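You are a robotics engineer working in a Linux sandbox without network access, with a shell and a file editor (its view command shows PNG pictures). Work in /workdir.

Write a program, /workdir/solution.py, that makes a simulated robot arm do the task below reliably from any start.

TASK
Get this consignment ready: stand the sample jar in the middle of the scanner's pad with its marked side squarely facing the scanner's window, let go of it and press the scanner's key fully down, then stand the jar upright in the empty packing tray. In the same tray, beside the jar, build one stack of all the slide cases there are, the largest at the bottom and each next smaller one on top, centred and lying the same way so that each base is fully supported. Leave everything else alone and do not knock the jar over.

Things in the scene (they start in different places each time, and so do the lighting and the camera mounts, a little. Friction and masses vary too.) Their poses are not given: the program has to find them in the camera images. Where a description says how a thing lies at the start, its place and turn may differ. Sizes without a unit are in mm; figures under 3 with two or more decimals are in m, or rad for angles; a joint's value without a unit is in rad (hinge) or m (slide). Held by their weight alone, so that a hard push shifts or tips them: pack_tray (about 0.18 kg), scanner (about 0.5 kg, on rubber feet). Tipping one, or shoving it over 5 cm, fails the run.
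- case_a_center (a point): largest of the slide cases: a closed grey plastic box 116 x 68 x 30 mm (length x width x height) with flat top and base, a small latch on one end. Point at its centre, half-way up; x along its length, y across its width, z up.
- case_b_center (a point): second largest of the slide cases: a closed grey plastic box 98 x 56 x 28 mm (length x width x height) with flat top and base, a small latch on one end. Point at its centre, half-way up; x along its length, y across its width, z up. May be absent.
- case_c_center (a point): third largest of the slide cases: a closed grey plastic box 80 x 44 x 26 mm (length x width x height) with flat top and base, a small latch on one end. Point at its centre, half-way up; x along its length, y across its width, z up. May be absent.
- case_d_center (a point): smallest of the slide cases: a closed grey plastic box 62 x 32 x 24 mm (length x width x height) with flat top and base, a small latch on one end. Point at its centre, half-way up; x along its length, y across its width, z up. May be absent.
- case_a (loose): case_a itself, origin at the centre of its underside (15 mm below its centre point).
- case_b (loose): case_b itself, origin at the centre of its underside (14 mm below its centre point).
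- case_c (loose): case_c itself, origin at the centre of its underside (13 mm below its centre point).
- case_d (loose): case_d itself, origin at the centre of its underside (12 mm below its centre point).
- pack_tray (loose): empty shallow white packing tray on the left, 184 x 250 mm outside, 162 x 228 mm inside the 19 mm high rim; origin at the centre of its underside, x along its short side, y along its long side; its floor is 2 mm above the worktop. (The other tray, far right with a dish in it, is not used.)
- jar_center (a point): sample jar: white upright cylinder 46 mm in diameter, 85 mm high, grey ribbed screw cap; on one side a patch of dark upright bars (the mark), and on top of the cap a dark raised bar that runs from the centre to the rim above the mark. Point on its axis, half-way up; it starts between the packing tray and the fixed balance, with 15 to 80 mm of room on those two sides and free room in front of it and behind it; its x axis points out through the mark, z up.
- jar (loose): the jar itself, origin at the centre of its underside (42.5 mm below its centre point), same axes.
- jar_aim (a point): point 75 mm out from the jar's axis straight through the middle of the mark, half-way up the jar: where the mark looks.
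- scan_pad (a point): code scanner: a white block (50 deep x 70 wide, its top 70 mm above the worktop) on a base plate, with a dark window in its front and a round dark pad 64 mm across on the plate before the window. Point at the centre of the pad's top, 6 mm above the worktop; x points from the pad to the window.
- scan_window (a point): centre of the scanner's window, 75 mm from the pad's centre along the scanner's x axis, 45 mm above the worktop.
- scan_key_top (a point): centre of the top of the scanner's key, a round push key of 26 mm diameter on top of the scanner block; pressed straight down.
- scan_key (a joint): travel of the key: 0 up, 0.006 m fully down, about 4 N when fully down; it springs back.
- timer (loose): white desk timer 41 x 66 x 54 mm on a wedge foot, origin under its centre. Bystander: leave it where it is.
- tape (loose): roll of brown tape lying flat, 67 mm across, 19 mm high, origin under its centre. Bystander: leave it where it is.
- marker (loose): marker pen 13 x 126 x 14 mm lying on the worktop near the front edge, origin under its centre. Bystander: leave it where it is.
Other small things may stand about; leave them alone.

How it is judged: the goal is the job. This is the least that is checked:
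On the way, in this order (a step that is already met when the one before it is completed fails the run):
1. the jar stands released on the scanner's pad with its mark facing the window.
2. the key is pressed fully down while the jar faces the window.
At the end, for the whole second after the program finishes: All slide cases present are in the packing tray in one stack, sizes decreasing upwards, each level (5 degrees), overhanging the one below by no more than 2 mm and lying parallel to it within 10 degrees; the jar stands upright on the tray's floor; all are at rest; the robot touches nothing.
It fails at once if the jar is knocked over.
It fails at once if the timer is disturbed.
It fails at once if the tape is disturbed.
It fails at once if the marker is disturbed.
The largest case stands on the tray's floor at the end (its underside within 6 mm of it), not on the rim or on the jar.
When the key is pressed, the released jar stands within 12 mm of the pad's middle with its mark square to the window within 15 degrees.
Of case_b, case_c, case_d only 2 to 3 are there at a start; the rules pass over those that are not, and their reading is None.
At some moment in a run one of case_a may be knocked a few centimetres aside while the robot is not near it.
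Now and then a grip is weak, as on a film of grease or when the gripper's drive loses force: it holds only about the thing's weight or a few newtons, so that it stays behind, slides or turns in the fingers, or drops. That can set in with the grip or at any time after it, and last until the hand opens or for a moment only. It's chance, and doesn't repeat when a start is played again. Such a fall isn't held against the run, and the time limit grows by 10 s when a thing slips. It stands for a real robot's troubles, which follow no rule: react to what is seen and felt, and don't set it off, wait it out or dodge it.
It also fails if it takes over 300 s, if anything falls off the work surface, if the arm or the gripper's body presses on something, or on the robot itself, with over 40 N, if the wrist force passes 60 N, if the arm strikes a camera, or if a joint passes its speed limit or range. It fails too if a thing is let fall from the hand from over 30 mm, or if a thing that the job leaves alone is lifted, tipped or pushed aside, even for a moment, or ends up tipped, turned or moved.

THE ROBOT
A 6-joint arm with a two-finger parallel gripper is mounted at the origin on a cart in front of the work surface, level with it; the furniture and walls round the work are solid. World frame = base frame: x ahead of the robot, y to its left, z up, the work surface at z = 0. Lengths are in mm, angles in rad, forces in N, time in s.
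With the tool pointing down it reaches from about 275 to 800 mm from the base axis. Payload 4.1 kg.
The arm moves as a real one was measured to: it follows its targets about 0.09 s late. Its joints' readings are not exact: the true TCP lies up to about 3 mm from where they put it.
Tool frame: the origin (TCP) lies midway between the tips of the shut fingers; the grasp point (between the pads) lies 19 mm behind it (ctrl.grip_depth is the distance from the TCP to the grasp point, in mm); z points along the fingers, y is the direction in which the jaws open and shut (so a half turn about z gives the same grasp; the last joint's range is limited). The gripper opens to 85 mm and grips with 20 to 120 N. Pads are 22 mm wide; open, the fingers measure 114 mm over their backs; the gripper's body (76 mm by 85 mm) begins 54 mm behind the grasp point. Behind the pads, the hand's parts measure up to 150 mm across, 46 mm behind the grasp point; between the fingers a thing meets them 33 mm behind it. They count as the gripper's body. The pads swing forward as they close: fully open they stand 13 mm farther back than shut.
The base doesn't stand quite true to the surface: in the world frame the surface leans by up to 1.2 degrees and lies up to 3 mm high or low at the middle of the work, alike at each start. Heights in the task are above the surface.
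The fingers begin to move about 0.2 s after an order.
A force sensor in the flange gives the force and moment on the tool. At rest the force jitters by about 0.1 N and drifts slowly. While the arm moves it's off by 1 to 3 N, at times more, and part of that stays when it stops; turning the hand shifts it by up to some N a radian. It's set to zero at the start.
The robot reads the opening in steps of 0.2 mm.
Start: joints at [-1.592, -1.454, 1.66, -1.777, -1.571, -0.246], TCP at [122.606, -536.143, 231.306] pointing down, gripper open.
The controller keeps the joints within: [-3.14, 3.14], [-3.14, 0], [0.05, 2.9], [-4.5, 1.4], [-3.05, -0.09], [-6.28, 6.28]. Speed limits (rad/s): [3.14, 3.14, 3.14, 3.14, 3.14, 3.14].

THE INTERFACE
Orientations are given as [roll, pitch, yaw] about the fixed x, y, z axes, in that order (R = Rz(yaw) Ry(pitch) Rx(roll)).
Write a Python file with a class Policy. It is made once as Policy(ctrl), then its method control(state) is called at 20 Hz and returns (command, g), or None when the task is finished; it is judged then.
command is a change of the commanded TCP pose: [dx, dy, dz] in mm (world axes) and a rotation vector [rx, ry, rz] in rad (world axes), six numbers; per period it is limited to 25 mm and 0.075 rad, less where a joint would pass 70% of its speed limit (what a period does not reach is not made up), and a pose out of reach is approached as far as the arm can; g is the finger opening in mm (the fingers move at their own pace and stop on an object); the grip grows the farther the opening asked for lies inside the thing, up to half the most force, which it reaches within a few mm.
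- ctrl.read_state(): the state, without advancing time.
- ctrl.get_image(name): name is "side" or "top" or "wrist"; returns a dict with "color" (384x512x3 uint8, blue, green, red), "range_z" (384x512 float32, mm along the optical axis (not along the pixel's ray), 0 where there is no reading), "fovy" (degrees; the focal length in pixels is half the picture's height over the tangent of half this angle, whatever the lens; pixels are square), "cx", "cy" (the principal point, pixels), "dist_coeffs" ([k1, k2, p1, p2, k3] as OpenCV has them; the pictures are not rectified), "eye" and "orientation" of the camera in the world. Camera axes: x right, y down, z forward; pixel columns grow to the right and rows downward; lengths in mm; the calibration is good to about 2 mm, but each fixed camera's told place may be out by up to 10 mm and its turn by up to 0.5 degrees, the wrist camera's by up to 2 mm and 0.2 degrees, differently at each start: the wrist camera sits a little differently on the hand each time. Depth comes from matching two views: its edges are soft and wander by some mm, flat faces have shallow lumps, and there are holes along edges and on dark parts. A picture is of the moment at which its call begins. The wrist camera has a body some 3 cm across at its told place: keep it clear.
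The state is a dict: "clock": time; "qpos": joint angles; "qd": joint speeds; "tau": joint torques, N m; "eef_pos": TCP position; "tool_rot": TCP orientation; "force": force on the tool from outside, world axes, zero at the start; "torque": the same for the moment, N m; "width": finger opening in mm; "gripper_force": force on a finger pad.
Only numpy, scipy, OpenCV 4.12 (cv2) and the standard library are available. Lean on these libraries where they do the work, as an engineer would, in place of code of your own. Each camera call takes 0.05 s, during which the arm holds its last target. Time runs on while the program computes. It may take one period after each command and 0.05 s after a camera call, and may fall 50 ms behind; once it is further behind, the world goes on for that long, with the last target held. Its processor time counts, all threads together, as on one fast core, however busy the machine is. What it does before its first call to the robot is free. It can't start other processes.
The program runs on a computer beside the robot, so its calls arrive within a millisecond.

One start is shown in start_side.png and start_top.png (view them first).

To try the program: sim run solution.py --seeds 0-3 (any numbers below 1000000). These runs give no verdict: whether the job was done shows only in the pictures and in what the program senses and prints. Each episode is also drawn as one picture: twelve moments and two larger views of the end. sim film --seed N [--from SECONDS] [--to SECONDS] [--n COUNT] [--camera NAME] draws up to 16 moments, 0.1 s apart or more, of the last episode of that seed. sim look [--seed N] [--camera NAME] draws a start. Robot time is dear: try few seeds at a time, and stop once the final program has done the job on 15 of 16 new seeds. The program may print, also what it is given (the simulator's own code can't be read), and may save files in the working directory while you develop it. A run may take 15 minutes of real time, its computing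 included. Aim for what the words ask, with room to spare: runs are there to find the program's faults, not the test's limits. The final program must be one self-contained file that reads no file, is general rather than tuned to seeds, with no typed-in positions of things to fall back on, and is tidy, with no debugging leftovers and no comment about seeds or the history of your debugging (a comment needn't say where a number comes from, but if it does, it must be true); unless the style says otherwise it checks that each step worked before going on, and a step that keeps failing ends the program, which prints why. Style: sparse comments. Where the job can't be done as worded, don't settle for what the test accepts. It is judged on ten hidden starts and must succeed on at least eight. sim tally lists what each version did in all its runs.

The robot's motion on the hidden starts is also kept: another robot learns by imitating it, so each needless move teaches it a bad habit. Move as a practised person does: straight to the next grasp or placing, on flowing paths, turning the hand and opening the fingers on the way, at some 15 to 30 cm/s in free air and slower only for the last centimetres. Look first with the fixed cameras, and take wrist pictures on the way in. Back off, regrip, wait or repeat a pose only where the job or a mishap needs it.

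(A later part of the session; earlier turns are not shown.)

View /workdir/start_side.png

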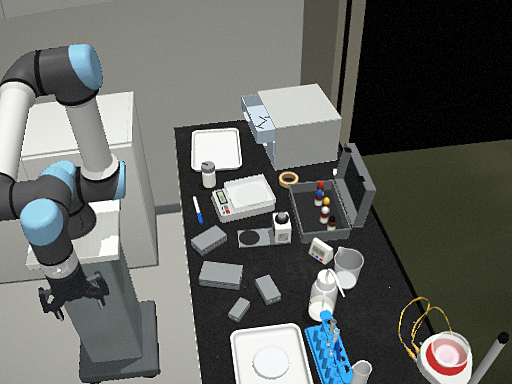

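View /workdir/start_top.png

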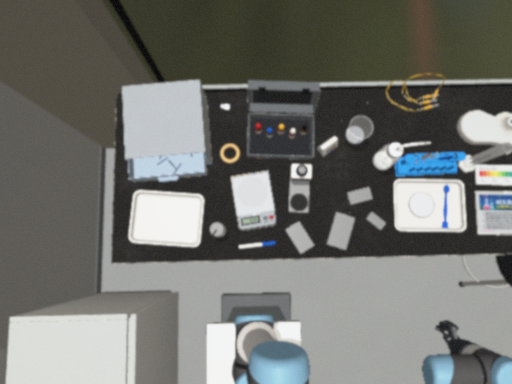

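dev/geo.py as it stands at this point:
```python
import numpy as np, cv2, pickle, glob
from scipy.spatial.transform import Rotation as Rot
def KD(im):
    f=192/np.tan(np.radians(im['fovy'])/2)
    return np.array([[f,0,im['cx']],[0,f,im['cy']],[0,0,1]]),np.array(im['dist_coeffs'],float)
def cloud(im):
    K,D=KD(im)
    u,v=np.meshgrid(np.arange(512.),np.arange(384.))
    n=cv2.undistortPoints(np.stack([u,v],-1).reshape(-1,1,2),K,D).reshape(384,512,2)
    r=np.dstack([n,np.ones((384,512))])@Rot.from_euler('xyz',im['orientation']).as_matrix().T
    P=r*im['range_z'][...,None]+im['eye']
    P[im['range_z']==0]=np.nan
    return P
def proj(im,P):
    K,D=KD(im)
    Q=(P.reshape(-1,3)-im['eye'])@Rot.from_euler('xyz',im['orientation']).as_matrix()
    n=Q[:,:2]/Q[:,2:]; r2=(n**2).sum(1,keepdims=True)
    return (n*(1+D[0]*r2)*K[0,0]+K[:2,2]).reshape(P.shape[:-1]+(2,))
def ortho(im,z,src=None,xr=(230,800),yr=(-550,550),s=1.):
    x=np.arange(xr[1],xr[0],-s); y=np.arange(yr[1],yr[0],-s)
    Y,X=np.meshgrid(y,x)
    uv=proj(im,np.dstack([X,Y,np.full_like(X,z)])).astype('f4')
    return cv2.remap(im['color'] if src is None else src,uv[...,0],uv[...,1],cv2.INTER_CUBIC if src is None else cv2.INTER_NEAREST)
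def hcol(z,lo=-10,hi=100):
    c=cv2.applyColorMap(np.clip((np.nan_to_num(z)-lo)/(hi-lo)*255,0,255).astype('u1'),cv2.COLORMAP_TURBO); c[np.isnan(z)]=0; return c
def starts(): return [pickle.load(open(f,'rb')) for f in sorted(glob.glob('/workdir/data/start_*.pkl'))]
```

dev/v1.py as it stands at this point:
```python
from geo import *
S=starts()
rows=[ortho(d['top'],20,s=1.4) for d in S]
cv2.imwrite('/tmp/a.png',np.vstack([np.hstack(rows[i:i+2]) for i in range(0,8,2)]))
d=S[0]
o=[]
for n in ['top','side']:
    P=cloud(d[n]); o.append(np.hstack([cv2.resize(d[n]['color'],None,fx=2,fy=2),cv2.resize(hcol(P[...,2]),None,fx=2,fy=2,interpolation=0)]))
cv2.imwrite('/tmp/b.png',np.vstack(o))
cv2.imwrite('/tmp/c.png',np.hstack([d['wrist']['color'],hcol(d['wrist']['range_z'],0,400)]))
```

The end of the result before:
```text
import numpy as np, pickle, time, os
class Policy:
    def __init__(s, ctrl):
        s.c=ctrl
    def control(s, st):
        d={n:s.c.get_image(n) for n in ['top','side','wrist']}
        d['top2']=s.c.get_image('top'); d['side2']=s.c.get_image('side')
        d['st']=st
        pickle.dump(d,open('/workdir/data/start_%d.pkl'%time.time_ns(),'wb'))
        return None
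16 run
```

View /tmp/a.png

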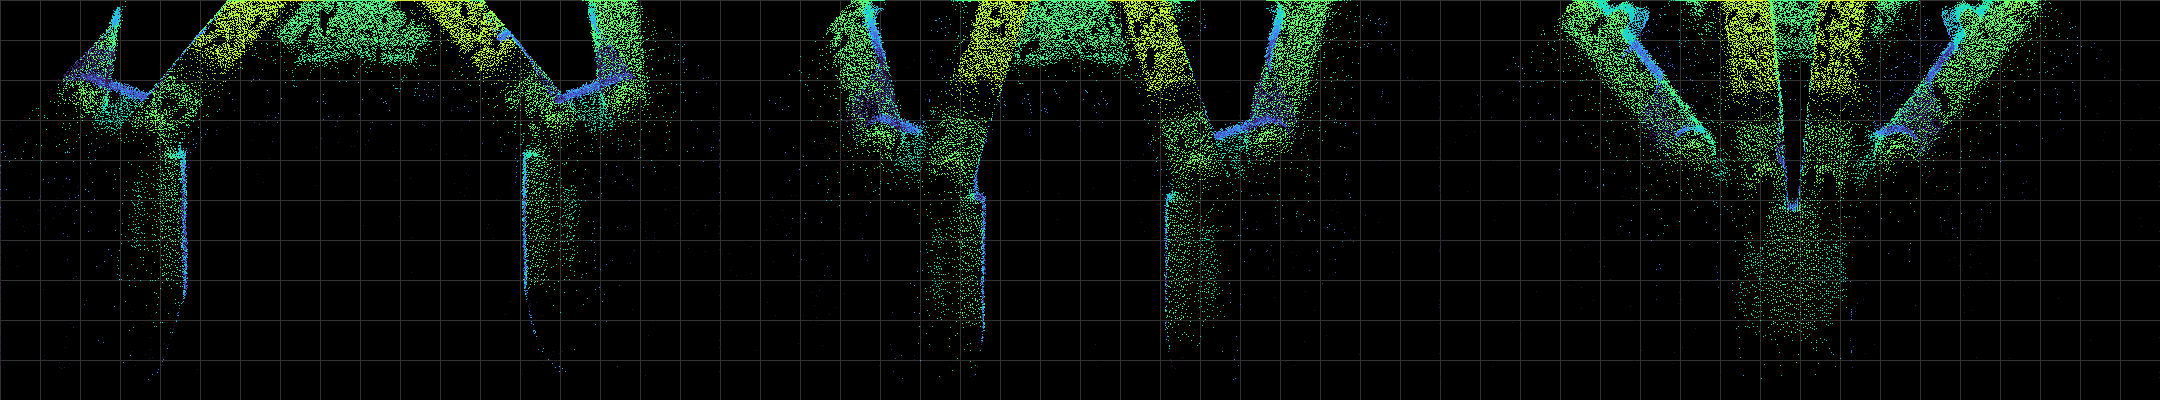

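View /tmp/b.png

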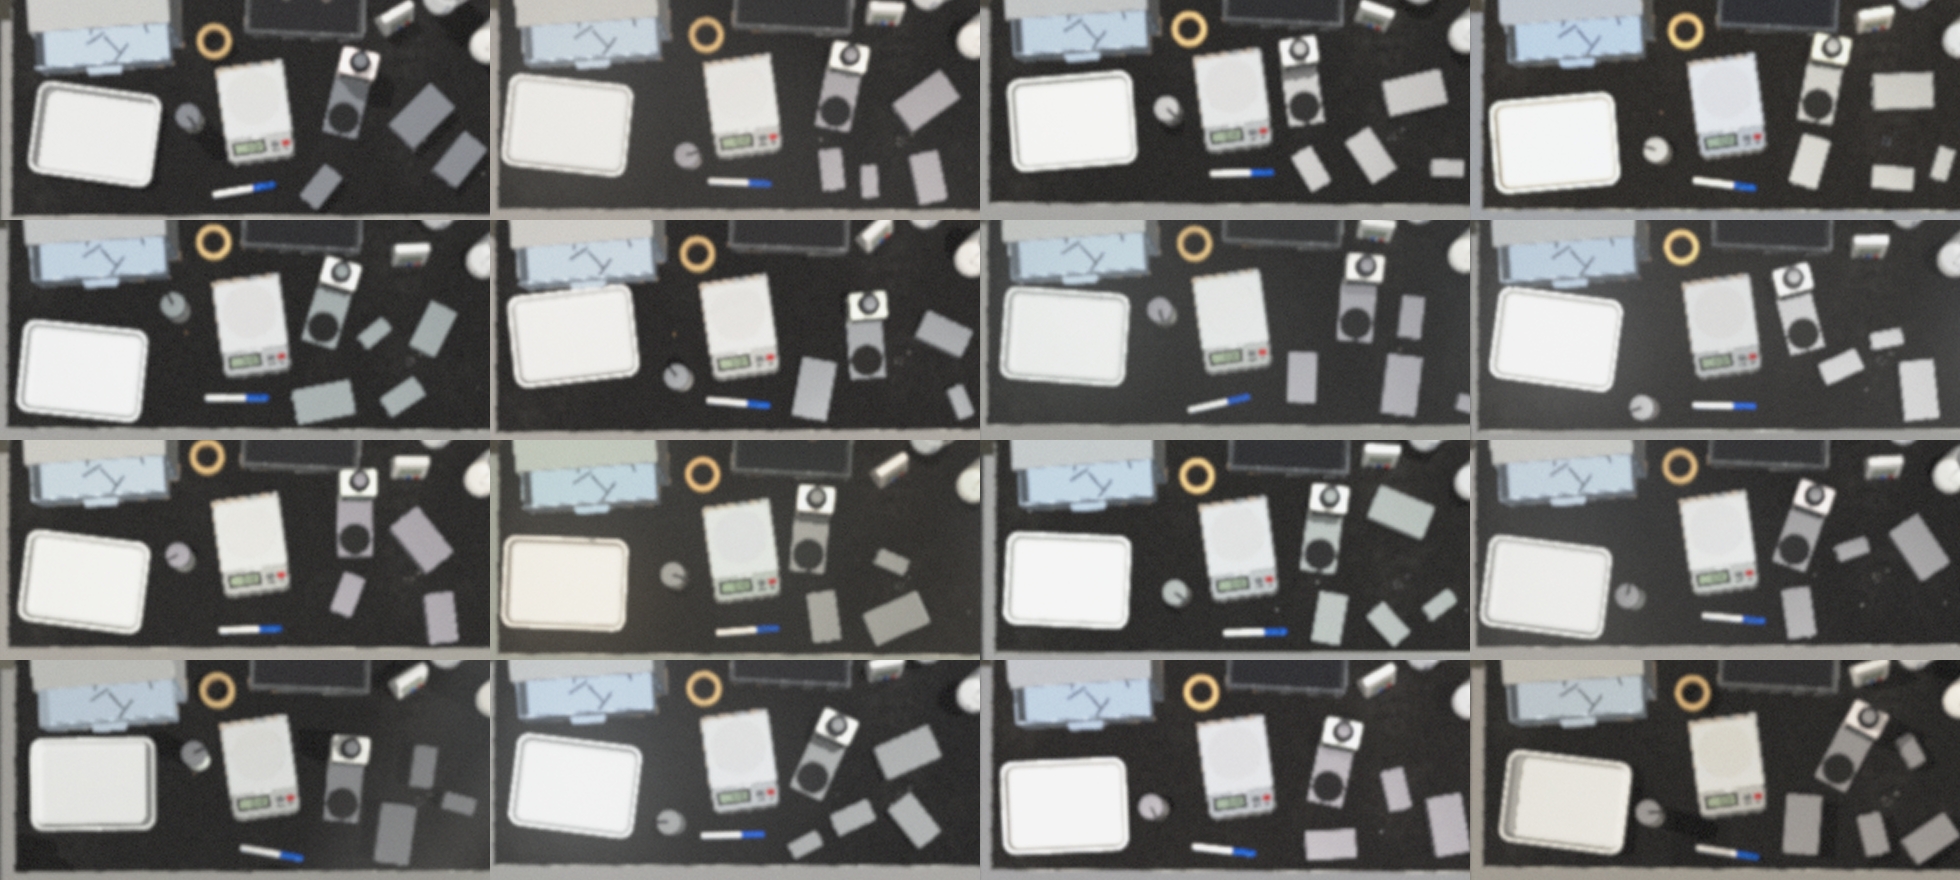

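```bash
cd /workdir; cat > dev/p1.py <<'E'
"""Scan the sample jar, then pack it and a stack of the slide cases in the tray.

Lengths are in mm. Poses are 4x4 matrices in the bench frame (the base frame, levelled
to the worktop). A thing's pose is that of the middle of its top face. The hand's pose
is the tool's with z turned up, so a hand that points straight down is a pure yaw.
"""
from collections import namedtuple

import cv2
import numpy as np
from scipy.spatial.transform import Rotation

cv2.setNumThreads(1)


# ---------------------------------------------------------------- geometry

def pose(x=0.0, y=0.0, z=0.0, yaw=0.0, tilt=(0.0, 0.0)):
    c, s = np.cos(yaw), np.sin(yaw)
    m = np.array([[c, -s, 0, x], [s, c, 0, y], [0, 0, 1, z], [0, 0, 0, 1.0]])
    m[:3, :3] = cv2.Rodrigues(np.array([tilt[0], tilt[1], 0.0]))[0] @ m[:3, :3]
    return m


def euler_pose(position, angles):
    m = pose(*position)
    m[:3, :3] = Rotation.from_euler("xyz", angles).as_matrix()
    return m


def wrap(angle, period=2 * np.pi):
    return (angle + period / 2) % period - period / 2


def tilt_to(normal):
    """The horizontal rotation vector that carries z onto a unit normal."""
    sine = np.hypot(normal[0], normal[1])
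    return np.array([-normal[1], normal[0]]) * np.arctan2(sine, normal[2]) / max(sine, 1e-9)


def lean(m):
    return np.arccos(np.clip(m[2, 2], -1, 1))


def yaw_of(m):
    upright = pose(tilt=tilt_to(m[:3, 2])).T @ m
    return np.arctan2(upright[1, 0], upright[0, 0])


def apply(m, points):
    return points @ m[:3, :3].T + m[:3, 3]


def apart(a, b):
    return np.hypot(*(a[:2, 3] - b[:2, 3]))


def grid(half_x, half_y, cell):
    nx, ny = int(np.ceil(half_x / cell)), int(np.ceil(half_y / cell))
    x, y = np.meshgrid(np.arange(-nx, nx + 1) * cell, np.arange(-ny, ny + 1) * cell)
    return np.dstack([x, y, np.zeros_like(x)]).astype(float)


def fit_plane(points, bands):
    """Pose of the plane through most of the points, fitted in ever narrower bands."""
    inliers = points
    for band in bands:
        centre = inliers.mean(0)
        normal = np.linalg.eigh(np.cov(inliers.T))[1][:, 0]
        near = np.abs((points - centre) @ normal) < band
        if near.sum() < 10:
            break
        inliers = points[near]
    return pose(*centre, tilt=tilt_to(normal * np.sign(normal[2])))


class Outline:
    """A rectangle with rounded corners, or a disc."""

    def __init__(self, length, width, corner=0.0):
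        self.length, self.width, self.corner = length, width, corner
        self.round = 2 * corner >= length
        self.radius = np.hypot(length / 2 - corner, width / 2 - corner) + corner
        if self.round:
            angle = np.linspace(0, 2 * np.pi, 64, endpoint=False)
            self.normals = np.c_[np.cos(angle), np.sin(angle), 0 * angle]
            self.rim = self.normals * corner
        else:
            along = np.linspace(-1, 1, 16)
            end = np.c_[np.full(16, length / 2), along * (width / 2 - corner - 3), 0 * along]
            side = np.c_[along * (length / 2 - corner - 3), np.full(16, width / 2), 0 * along]
            self.rim = np.vstack([end, side, -end, -side])
            self.normals = np.repeat([[1, 0, 0], [0, 1, 0], [-1, 0, 0], [0, -1, 0]], 16, 0)

    def distance(self, points):
        """Signed distance from the outline, negative inside."""
        a = np.abs(points[..., 0]) - (self.length / 2 - self.corner)
        b = np.abs(points[..., 1]) - (self.width / 2 - self.corner)
        outside = np.hypot(np.maximum(a, 0), np.maximum(b, 0))
        return outside + np.minimum(np.maximum(a, b), 0) - self.corner

    def points(self, cell=4.0):
        inner = grid(self.length / 2, self.width / 2, cell).reshape(-1, 3)
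        return np.vstack([inner[self.distance(inner) < 0], self.rim])


def disc(diameter):
    return Outline(diameter, diameter, diameter / 2)


class Thing:
    def __init__(self, name, face, height, top=None):
        self.name, self.face, self.height, self.top = name, face, height, top


CASES = (("case a", 116, 68, 30), ("case b", 98, 56, 28),
         ("case c", 80, 44, 26), ("case d", 62, 32, 24))
JAR_CAP, JAR_HEIGHT = disc(46), 85
TRAY_RIM, TRAY_HEIGHT, TRAY_FLOOR = Outline(184, 250, 24), 19, 2
PAD, PAD_HEIGHT = disc(64), 6
BLOCK, BLOCK_HEIGHT, PAD_TO_BLOCK = Outline(50, 70), 70, 100
KEY, KEY_TRAVEL = disc(26), 6
REACH = 800


# ---------------------------------------------------------------- vision

Fit = namedtuple("Fit", "pose score seen")
RING = 8.0


class View:
    """One rectified colour and depth picture, placed in the bench frame."""

    lenses = {}

    def __init__(self, name, image, world_to_bench):
        rows, cols = image["range_z"].shape
        self.focal = rows / 2 / np.tan(np.radians(image["fovy"]) / 2)
        self.centre = np.array([image["cx"], image["cy"]])
        if name not in self.lenses:
            k = np.array([[self.focal, 0, image["cx"]], [0, self.focal, image["cy"]], [0, 0, 1]])
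            self.lenses[name] = cv2.initUndistortRectifyMap(
                k, np.asarray(image["dist_coeffs"], float), None, k, (cols, rows), cv2.CV_32FC1)
        grey = cv2.cvtColor(image["color"], cv2.COLOR_BGR2GRAY).astype(np.float32)
        self.grey = cv2.remap(grey, *self.lenses[name], cv2.INTER_LINEAR)
        depth = cv2.remap(image["range_z"], *self.lenses[name], cv2.INTER_NEAREST)
        self.depth = cv2.medianBlur(depth, 3)
        self.pose = world_to_bench @ euler_pose(image["eye"], image["orientation"])
        self.cell, self.band = (2.0, 4.5) if name == "wrist" else (3.0, 10.0)

    def cloud(self, step):
        """Points seen and their grey values."""
        depth = self.depth[::step, ::step]
        v, u = np.nonzero(depth)
        rays = np.c_[(np.c_[u, v] * step - self.centre) / self.focal, np.ones(len(u))]
        return apply(self.pose, rays * depth[v, u, None]), self.grey[v * step, u * step]

    def sample(self, frame, points):
        """Grey value, and height of what is seen over the frame's plane, at a 2-D array of its points."""
        to_camera = np.linalg.inv(self.pose) @ frame
        p = apply(to_camera, points)
        z = np.maximum(p[..., 2], 1.0)
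        pixels = (p[..., :2] / z[..., None] * self.focal + self.centre).astype(np.float32)
        depth = cv2.remap(self.depth, pixels, None, cv2.INTER_NEAREST)
        rise = (1 - depth / z) * -(to_camera[:3, 2] @ to_camera[:3, 3])
        rise[depth == 0] = np.nan
        return cv2.remap(self.grey, pixels, None, cv2.INTER_LINEAR), rise

    def worktop(self):
        """The frame that lies in the dark worktop, or None if too little of it is seen."""
        points, grey = self.cloud(4)
        near = (np.abs(points[:, 2]) < 30) & (np.hypot(*points[:, :2].T) < REACH) & (points[:, 0] > 250)
        if near.sum() < 1500:
            return None
        dark = near & (grey < 1.5 * np.percentile(grey[near], 20) + 8)
        plane = fit_plane(points[dark], self.band * np.array([2, 1, 0.6, 0.5, 0.5]))
        normal = plane[:3, 2]
        return pose(z=plane[:3, 3] @ normal / normal[2], tilt=tilt_to(normal))


def raised(view, grey, rise):
    """Evidence for a face that stands above its surroundings: 1 on it, -1 off it, 0 if hidden."""
    return (np.abs(rise) < view.band) * 1.0 - (rise <= -view.band)


def bright(view, grey, rise):
    """Evidence for a white thing on the dark worktop."""
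    shown = rise < view.band
    return np.clip((grey - np.mean(np.percentile(grey, [5, 95]))) / 30, -1, 1) * shown


def dark(view, grey, rise):
    """Evidence for a dark patch on a lighter plate."""
    shown = np.abs(rise) < view.band + PAD_HEIGHT
    if not shown.any():
        return 0.0 * grey
    low = np.percentile(grey[shown], 25)
    return np.clip((1.3 * low + 8 - grey) / 10, -1, 1) * shown


def match(view, guess, face, reach, turn=0.0, evidence=raised):
    """Best place of an outline in the guess's plane, within `reach` and `turn` of the guess."""
    half = face.radius + RING
    field = evidence(view, *view.sample(guess, grid(half + reach, half + reach, view.cell)))
    field = field.astype(np.float32)
    cells = grid(half, half, view.cell)
    steps = 0 if face.round else int(np.ceil(turn * face.radius / (2.2 * view.cell)))
    best = None
    for angle in np.linspace(-turn, turn, 2 * steps + 1) if steps else [0.0]:
        distance = face.distance(apply(pose(yaw=-angle), cells))
        inside, ring = distance < 0, (distance >= 0) & (distance < RING)
        kernel = (inside / inside.sum() - ring / ring.sum()).astype(np.float32) / 2
        scores = cv2.matchTemplate(field, kernel, cv2.TM_CCORR)
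        _, score, _, place = cv2.minMaxLoc(scores)
        if best is None or score > best[0]:
            best = score, place, angle, kernel
    score, (u, v), angle, kernel = best
    seen = np.sum(np.abs(kernel * field[v:v + len(kernel), u:u + len(kernel)]))
    x, y = (np.array([u, v]) - (len(scores) - 1) / 2) * view.cell
    return Fit(guess @ pose(x, y, 0, angle), score / max(seen, 0.05), seen)


def settle(view, frame, face):
    """Move a frame into the plane of the face that it nearly lies on."""
    cells = grid(face.length / 2, face.width / 2, 1.5)
    _, rise = view.sample(frame, cells)
    on = (face.distance(cells) < -4) & (np.abs(rise) < 1.5 * view.band)
    if on.sum() < 40:
        return frame
    if face.round:
        return frame @ pose(z=np.median(rise[on]))
    plane = fit_plane(np.c_[cells[on][:, :2], rise[on]], [3, 1.5, 1.5])
    normal = plane[:3, 2]
    return frame @ pose(z=plane[:3, 3] @ normal / normal[2], tilt=tilt_to(normal))


def snap(view, frame, face, drop=0.0):
    """Slide and turn a frame in its plane until the outline lies on the picture's edges."""
    span, pitch = 4 * view.cell, view.cell / 8
    offsets = np.arange(-span, span + pitch / 2, pitch)
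    grey, rise = view.sample(frame, face.rim[:, None] + face.normals[:, None] * offsets[:, None])
    slope = np.abs(cv2.Sobel(cv2.GaussianBlur(np.log(grey + 20), (9, 1), 1.5), -1, 1, 0, ksize=1))
    slope /= slope.max(1, keepdims=True) ** 0.7 + 0.02
    inner = rise[:, :len(offsets) // 4]
    on_face = ((inner < view.band) & (inner > -view.band - drop)).mean(1) > 0.4
    slope[~on_face | (rise[:, 12:-12] > view.band + 2).any(1)] = 0
    lever = np.cross(face.rim, face.normals)[:, 2] / face.radius
    response = np.c_[face.normals[:, :2], lever] / pitch
    best = np.zeros(3)
    for step in (view.cell / 3, view.cell / 12):
        ticks = np.arange(-5, 6) * step
        tries = best + np.stack(np.meshgrid(ticks, ticks, [0] if face.round else ticks), -1).reshape(-1, 3)
        index = np.rint(tries @ response.T).astype(int) + len(offsets) // 2
        gain = slope[np.arange(len(slope)), np.clip(index, 0, len(offsets) - 1)].sum(1)
        best = tries[np.argmax(gain - 0.02 * np.sum(tries ** 2, 1) / view.cell)]
    return frame @ pose(best[0], best[1], 0, best[2] / face.radius)


def find_mark(view, cap):
    """The cap's frame with x along its dark bar, or None if the bar can't be made out."""
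    angles = np.radians(np.arange(0, 360, 2.0))
    spokes = np.c_[np.cos(angles), np.sin(angles), 0 * angles][:, None] * np.arange(7.0, 19)[:, None]
    grey, rise = view.sample(cap @ pose(z=1.5), spokes)
    shade = np.where((rise > view.band + 3).mean(1) > 0.2, np.median(grey), grey.mean(1))
    shade = np.convolve(np.tile(shade, 3), np.hanning(13) / 6, "same")[180:360]
    darkest = np.argmin(shade)
    depth = np.median(shade) - shade[darkest]
    if depth < 0.15 * np.median(shade):
        return None
    turn = wrap(angles - angles[darkest])
    weight = np.maximum(shade[darkest] + depth / 2 - shade, 0) * (np.abs(turn) < 0.5)
    return cap @ pose(yaw=angles[darkest] + np.average(turn, weights=weight))


def locate(view, guess, face, reach, turn=0.0, evidence=raised, least_seen=0.55):
    """Precise pose of a face near a guess, or None."""
    fit = match(view, guess, face, reach, turn, evidence)
    if fit.score < (0.72 if evidence is raised else 0.55) or fit.seen < least_seen:
        return None
    return snap(view, settle(view, fit.pose, face), face)


def patches(view, height, mask_of, least_area, most_area):
    """Poses, x along the longer side, of the patches of a mask in a level plane within reach."""
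    frame = pose(0.7 * REACH, 0, height)
    cells = grid(0.35 * REACH, 0.8 * REACH, view.cell)
    mask = mask_of(*view.sample(frame, cells)).astype(np.uint8)
    mask = cv2.morphologyEx(mask, cv2.MORPH_OPEN, np.ones((3, 3), np.uint8))
    for contour in cv2.findContours(mask, cv2.RETR_EXTERNAL, cv2.CHAIN_APPROX_SIMPLE)[0]:
        (u, v), (a, b), degrees = cv2.minAreaRect(contour)
        if least_area < (a + 1) * (b + 1) * view.cell ** 2 < most_area:
            x, y, _ = cells[0, 0] + np.array([u, v, 0]) * view.cell
            found = frame @ pose(x, y, 0, np.radians(degrees + (90 if b > a else 0)))
            if np.hypot(*found[:2, 3]) < REACH:
                yield found


def survey_tray(view):
    fits = [match(view, patch @ pose(yaw=np.pi / 2), TRAY_RIM, 30, 0.2, bright) for patch in patches(
        view, TRAY_HEIGHT, lambda grey, rise: (grey > 150) & (rise < view.band), 30000, 70000)]
    fits = [fit for fit in fits if fit.score > 0.6]
    if not fits:
        return None
    leftmost = max(fits, key=lambda fit: fit.pose[1, 3]).pose
    return snap(view, pose(*leftmost[:3, 3], wrap(yaw_of(leftmost), np.pi)), TRAY_RIM, TRAY_HEIGHT)


def survey_jar(view):
    def free_standing(view, grey, rise):
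        return (np.abs(rise) < view.band) * 1.0 - (rise < -2 * view.band)

    fits = [match(view, patch, JAR_CAP, 9, evidence=free_standing) for patch in patches(
        view, JAR_HEIGHT, lambda grey, rise: np.abs(rise) < view.band, 900, 3600)]
    best = max(fits, key=lambda fit: fit.score * fit.seen, default=None)
    if best is None or best.score < 0.6:
        return None
    cap = snap(view, best.pose, JAR_CAP)
    marked = find_mark(view, cap)
    return cap if marked is None else marked


def survey_scanner(view):
    """Poses of the pad (x towards the window) and of the key's top, or None."""
    def housing(view, grey, rise):
        return ((rise > -view.band) & (rise < 35)) * 1.0 - (rise <= -view.band)

    best = None
    for patch in patches(view, BLOCK_HEIGHT, lambda grey, rise: (rise > -7) & (rise < 35), 2000, 5500):
        block = match(view, patch @ pose(yaw=np.pi / 2), BLOCK, 9, 0.5, housing)
        for side in (-1, 1):
            guess = block.pose @ pose(side * PAD_TO_BLOCK, 0, PAD_HEIGHT - BLOCK_HEIGHT)
            pad = match(view, guess, PAD, 18, evidence=dark)
            score = min(block.score * block.seen, pad.score * pad.seen)
            if score > 0.3 and (best is None or score > best[0]):
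                best = score, snap(view, block.pose, BLOCK), snap(view, pad.pose, PAD)
    if best is None:
        return None
    _, block, pad = best
    dx, dy = block[:2, 3] - pad[:2, 3]
    heading = np.arctan2(dy, dx)
    key = pose(*block[:2, 3], BLOCK_HEIGHT + 15, heading)
    key[2, 3] += np.nanmedian(view.sample(key, grid(6, 6, 2))[1])
    return pose(*pad[:3, 3], heading), key


def survey_cases(view):
    """The slide cases that lie on the worktop, largest first."""
    cases = [Thing(name, Outline(length, width), height) for name, length, width, height in CASES]
    level = np.mean([case.height for case in cases])
    worktop = np.percentile(view.grey, 20)

    def lid(grey, rise):
        return (np.abs(rise) < 12) & (grey > worktop + 15)

    def evidence(view, grey, rise):
        low, high = np.percentile(grey, 15), np.median(grey[lid(grey, rise)])
        shade = np.clip((2 * grey - low - high) / (high - low) * 3, -1, 1)
        return np.where(rise < -20, -1, np.where(rise < 12, shade, 0))

    fits = []
    for patch in patches(view, level, lid, 1200, 11000):
        fit, case = max(((match(view, patch @ pose(z=case.height - level), case.face, 6, 0.06, evidence), case)
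                         for case in cases), key=lambda pair: pair[0].score * pair[0].seen)
        fits.append((fit.score * fit.seen, fit.pose, case))
    for score, top, case in sorted(fits, key=lambda entry: -entry[0]):
        if score > 0.65 and case.top is None:
            case.top = snap(view, top, case.face)
    survey_cases.fits = fits
    return [case for case in cases if case.top is not None]
E
cat > dev/t1.py <<'E'
import time,sys
from geo import starts
from p1 import *
np.set_printoptions(suppress=True,precision=1,linewidth=200)
def d(m): return np.r_[m[:3,3],np.degrees(yaw_of(m))]
tiles=[]
for k,s in enumerate(starts()):
    t=time.process_time()
    v=View('top',s['top'],np.eye(4)); v.pose=np.linalg.inv(v.worktop())@v.pose
    tray=survey_tray(v); jar=survey_jar(v); sc=survey_scanner(v); cs=survey_cases(v)
    t=time.process_time()-t
    print(k,'%.2f'%t,d(tray),d(jar),d(sc[0]),d(sc[1]),'%.1f'%apart(*sc),[(c.name[-1],round(float(f),2)) for f,_,c in survey_cases.fits])
    im=cv2.cvtColor(cv2.resize(v.grey.astype('u1'),None,fx=2,fy=2),cv2.COLOR_GRAY2BGR)
    def draw(m,pts):
        p=apply(np.linalg.inv(v.pose)@m,pts); uv=(p[:,:2]/p[:,2:]*v.focal+v.centre)*2+.5
        for a in uv: im[int(round(a[1])),int(round(a[0]))]=(0,0,255)
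    draw(tray,TRAY_RIM.rim); draw(jar,JAR_CAP.rim); draw(jar,np.c_[np.arange(23,60),np.zeros((37,2))]); draw(sc[0],PAD.rim); draw(sc[1],KEY.rim)
    for c in cs: draw(c.top,c.face.rim)
    tiles.append(im[290:570,190:850])
cv2.imwrite('/tmp/a.png',np.vstack([np.hstack(tiles[i:i+3]) for i in range(0,24,3)]))
E
cd dev; python3 t1.py
```

```text
0 0.10 [497.  329.8  19.   -9. ] [499.8 120.8  85.  152. ] [ 546.  -189.3    6.   -14.4] [ 639.5 -213.4   91.3  -14.4] 96.5 [('a', 0.49), ('c', 0.88), ('d', 0.86), ('b', 0.46), ('a', 0.9), ('b', 0.81)]
1 0.08 [485.9 329.9  19.    2.1] [449.2  85.5  85.   65.6] [ 564.5 -208.8    6.   -11.5] [ 660.8 -228.5   88.8  -11.5] 98.3 [('a', 0.5), ('d', 0.33), ('a', 0.92), ('d', 0.85), ('b', 0.87)]
2 0.09 [542.2 339.   19.   -7.2] [524.8 148.8  85.  104.6] [ 589.  -137.5    6.   -31.5] [ 671.6 -188.1   89.6  -31.5] 96.9 [('c', 0.28), ('a', 0.51), ('d', 0.34), ('d', 0.84), ('c', 0.85), ('a', 0.88)]
3 0.09 [485.1 327.5  19.    6.8] [515.8 142.5  85.   85. ] [ 551.  -148.9    6.    15.3] [ 649.6 -121.8   89.6   15.3] 102.3 [('d', 0.34), ('a', 0.51), ('d', 0.82), ('a', 0.94), ('c', 0.86), ('b', 0.88), ('b', 0.54)]
4 0.10 [540.1 344.1  19.   -7. ] [405.2 143.   85.  121.1] [ 554.3 -236.2    6.   -15.2] [ 647.6 -261.5   89.4  -15.2] 96.7 [('d', 0.39), ('a', 0.5), ('d', 0.4), ('d', 0.34), ('d', 0.85), ('c', 0.4), ('c', 0.92), ('a', 0.93), ('a', 0.48)]
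5 0.09 [499.5 346.7  19.   -3.7] [601.4 163.2  85.   18.3] [ 558.  -167.     6.   -23.5] [ 652.6 -208.1   93.5  -23.5] 103.1 [('d', 0.34), ('a', 0.51), ('d', 0.45), ('c', 0.37), ('c', 0.88), ('c', 0.43), ('a', 0.87), ('b', 0.86), ('b', 0.49)]
6 0.08 [479.8 324.4  19.   -2.7] [459.2 148.2  85.  -85.7] [ 557.5 -220.9    6.   -17.1] [ 650.8 -249.6   89.   -17.1] 97.6 [('d', 0.31), ('a', 0.49), ('b', 0.9), ('d', 0.41), ('d', 0.77), ('a', 0.89)]
7 0.09 [504.5 327.7  19.   -4.8] [ 521.8  105.2   85.  -151.4] [ 572.7 -201.6    6.    11.1] [ 669.  -182.7   88.5   11.1] 98.2 [('d', 0.31), ('a', 0.51), ('a', 0.18), ('a', 0.9), ('d', 0.87), ('c', 0.86), ('b', 0.52)]
8 0.09 [507.8 309.5  19.   -8. ] [ 543.5  118.8   85.  -143.5] [ 547.5 -193.     6.   -10.4] [ 644.3 -210.7   89.4  -10.4] 98.3 [('a', 0.51), ('d', 0.37), ('c', 0.89), ('d', 0.37), ('c', 0.52), ('a', 0.91), ('b', 0.81)]
9 0.09 [531.8 348.9  19.   -5.8] [467.2 101.   85.  -73.4] [ 560.1 -197.8    6.    -8.4] [ 656.6 -212.1   88.6   -8.4] 97.5 [('a', 0.51), ('c', 0.88), ('d', 0.36), ('d', 0.88), ('c', 0.43), ('b', 0.89), ('a', 0.9), ('b', 0.51)]
10 0.10 [538.4 315.7  19.    3.6] [ 556.8  120.    85.  -133.8] [ 563.7 -143.6    6.     4.9] [ 667.4 -134.6   89.9    4.9] 104.1 [('a', 0.49), ('a', 0.21), ('c', 0.86), ('d', 0.28), ('d', 0.46), ('b', 0.86), ('a', 0.88), ('d', 0.89)]
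11 0.08 [495.4 331.9  19.    3.8] [477.8 121.2  85.   78.6] [ 576.  -191.     6.   -13.6] [ 670.2 -213.7   93.2  -13.6] 96.9 [('a', 0.51), ('b', 0.88), ('c', 0.52), ('c', 0.85), ('a', 0.86), ('d', 0.86)]
12 0.09 [479.6 339.3  19.   -6.3] [602.8 147.5  85.   23.8] [ 572.2 -144.     6.   -19.3] [ 663.9 -176.1   89.2  -19.3] 97.2 [('a', 0.49), ('d', 0.42), ('a', 0.92), ('d', 0.86), ('c', 0.89), ('c', 0.51), ('b', 0.89), ('b', 0.49)]
13 0.08 [546.5 334.6  19.    6.1] [465.5 121.   85.   36.8] [ 502.2 -250.1    6.     1.8] [ 601.2 -247.1   89.3    1.8] 99.1 [('a', 0.51), ('a', 0.92), ('d', 0.44), ('c', 0.42), ('b', 0.87), ('d', 0.86)]
14 0.08 [548.1 330.9  19.   -3.6] [ 592.5  133.    85.  -159.7] [ 577.2 -246.3    6.    -8.3] [ 672.9 -260.4   86.7   -8.3] 96.8 [('a', 0.5), ('d', 0.4), ('b', 0.88), ('a', 0.93), ('c', 0.89), ('d', 0.86)]
15 0.07 [542.  328.8  19.   -7.2] [405.2 147.2  85.  111.8] [ 554.7 -162.4    6.    11.9] [ 650.  -142.2   90.    11.9] 97.5 [('a', 0.5), ('c', 0.89), ('d', 0.86), ('a', 0.93), ('a', 0.48)]
16 0.08 [497.9 335.7  19.   -7.3] [544.  137.8  85.  118.4] [ 587.9 -206.4    6.    -3. ] [ 683.8 -211.4   90.4   -3. ] 96.0 [('d', 0.49), ('a', 0.51), ('c', 0.92), ('c', 0.5), ('a', 0.87), ('b', 0.87)]
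17 0.08 [495.  352.7  19.   -1.7] [ 506.8  128.2   85.  -109.8] [ 549.8 -141.2    6.    -3.6] [ 652.6 -147.6   88.7   -3.6] 103.1 [('d', 0.37), ('a', 0.49), ('d', 0.4), ('b', 0.93), ('d', 0.87), ('a', 0.93), ('a', 0.51)]
18 0.10 [499.9 326.8  19.   -2.9] [ 472.   104.5   85.  -126.7] [ 555.2 -185.     6.    -4.2] [ 653.5 -192.2   92.3   -4.2] 98.5 [('a', 0.5), ('d', 0.34), ('b', 0.88), ('d', 0.31), ('c', 0.57), ('c', 0.88), ('a', 0.87), ('d', 0.85)]
19 0.09 [488.5 353.3  19.   -8. ] [467.2 178.2  85.  -17.7] [ 567.5 -145.9    6.   -22.5] [ 658.  -183.4   90.5  -22.5] 98.0 [('a', 0.51), ('d', 0.37), ('d', 0.45), ('b', 0.86), ('d', 0.68), ('d', 0.37), ('a', 0.92)]
20 0.07 [531.8 315.5  19.    0.6] [586.  107.   85.  -68.9] [ 496.2 -181.3    6.    -6.7] [ 594.5 -192.7   92.4   -6.7] 98.9 [('a', 0.51), ('a', 0.92), ('c', 0.84), ('d', 0.82)]
21 0.08 [528.4 327.9  19.   -7.2] [454.  133.5  85.   88.6] [ 549.6 -141.2    6.   -27.3] [ 636.  -185.8   91.1  -27.3] 97.3 [('d', 0.36), ('a', 0.48), ('d', 0.87), ('c', 0.88), ('b', 0.94), ('a', 0.87), ('b', 0.47)]
22 0.07 [488.8 329.   19.    3. ] [ 484.   150.5   85.  -147.4] [ 530.6 -191.8    6.   -13.5] [ 626.5 -214.7   91.5  -13.5] 98.6 [('a', 0.5), ('b', 0.94), ('c', 0.4), ('c', 0.87), ('a', 0.93)]
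23 0.08 [497.8 312.7  19.   -6.7] [473.5 138.8  85.  -93.6] [ 564.5 -241.5    6.   -25.1] [ 652.4 -282.7   87.8  -25.1] 97.1 [('d', 0.43), ('a', 0.5), ('a', 0.88), ('c', 0.82), ('d', 0.79), ('b', 0.81), ('b', 0.53)]
```

View /tmp/a.png

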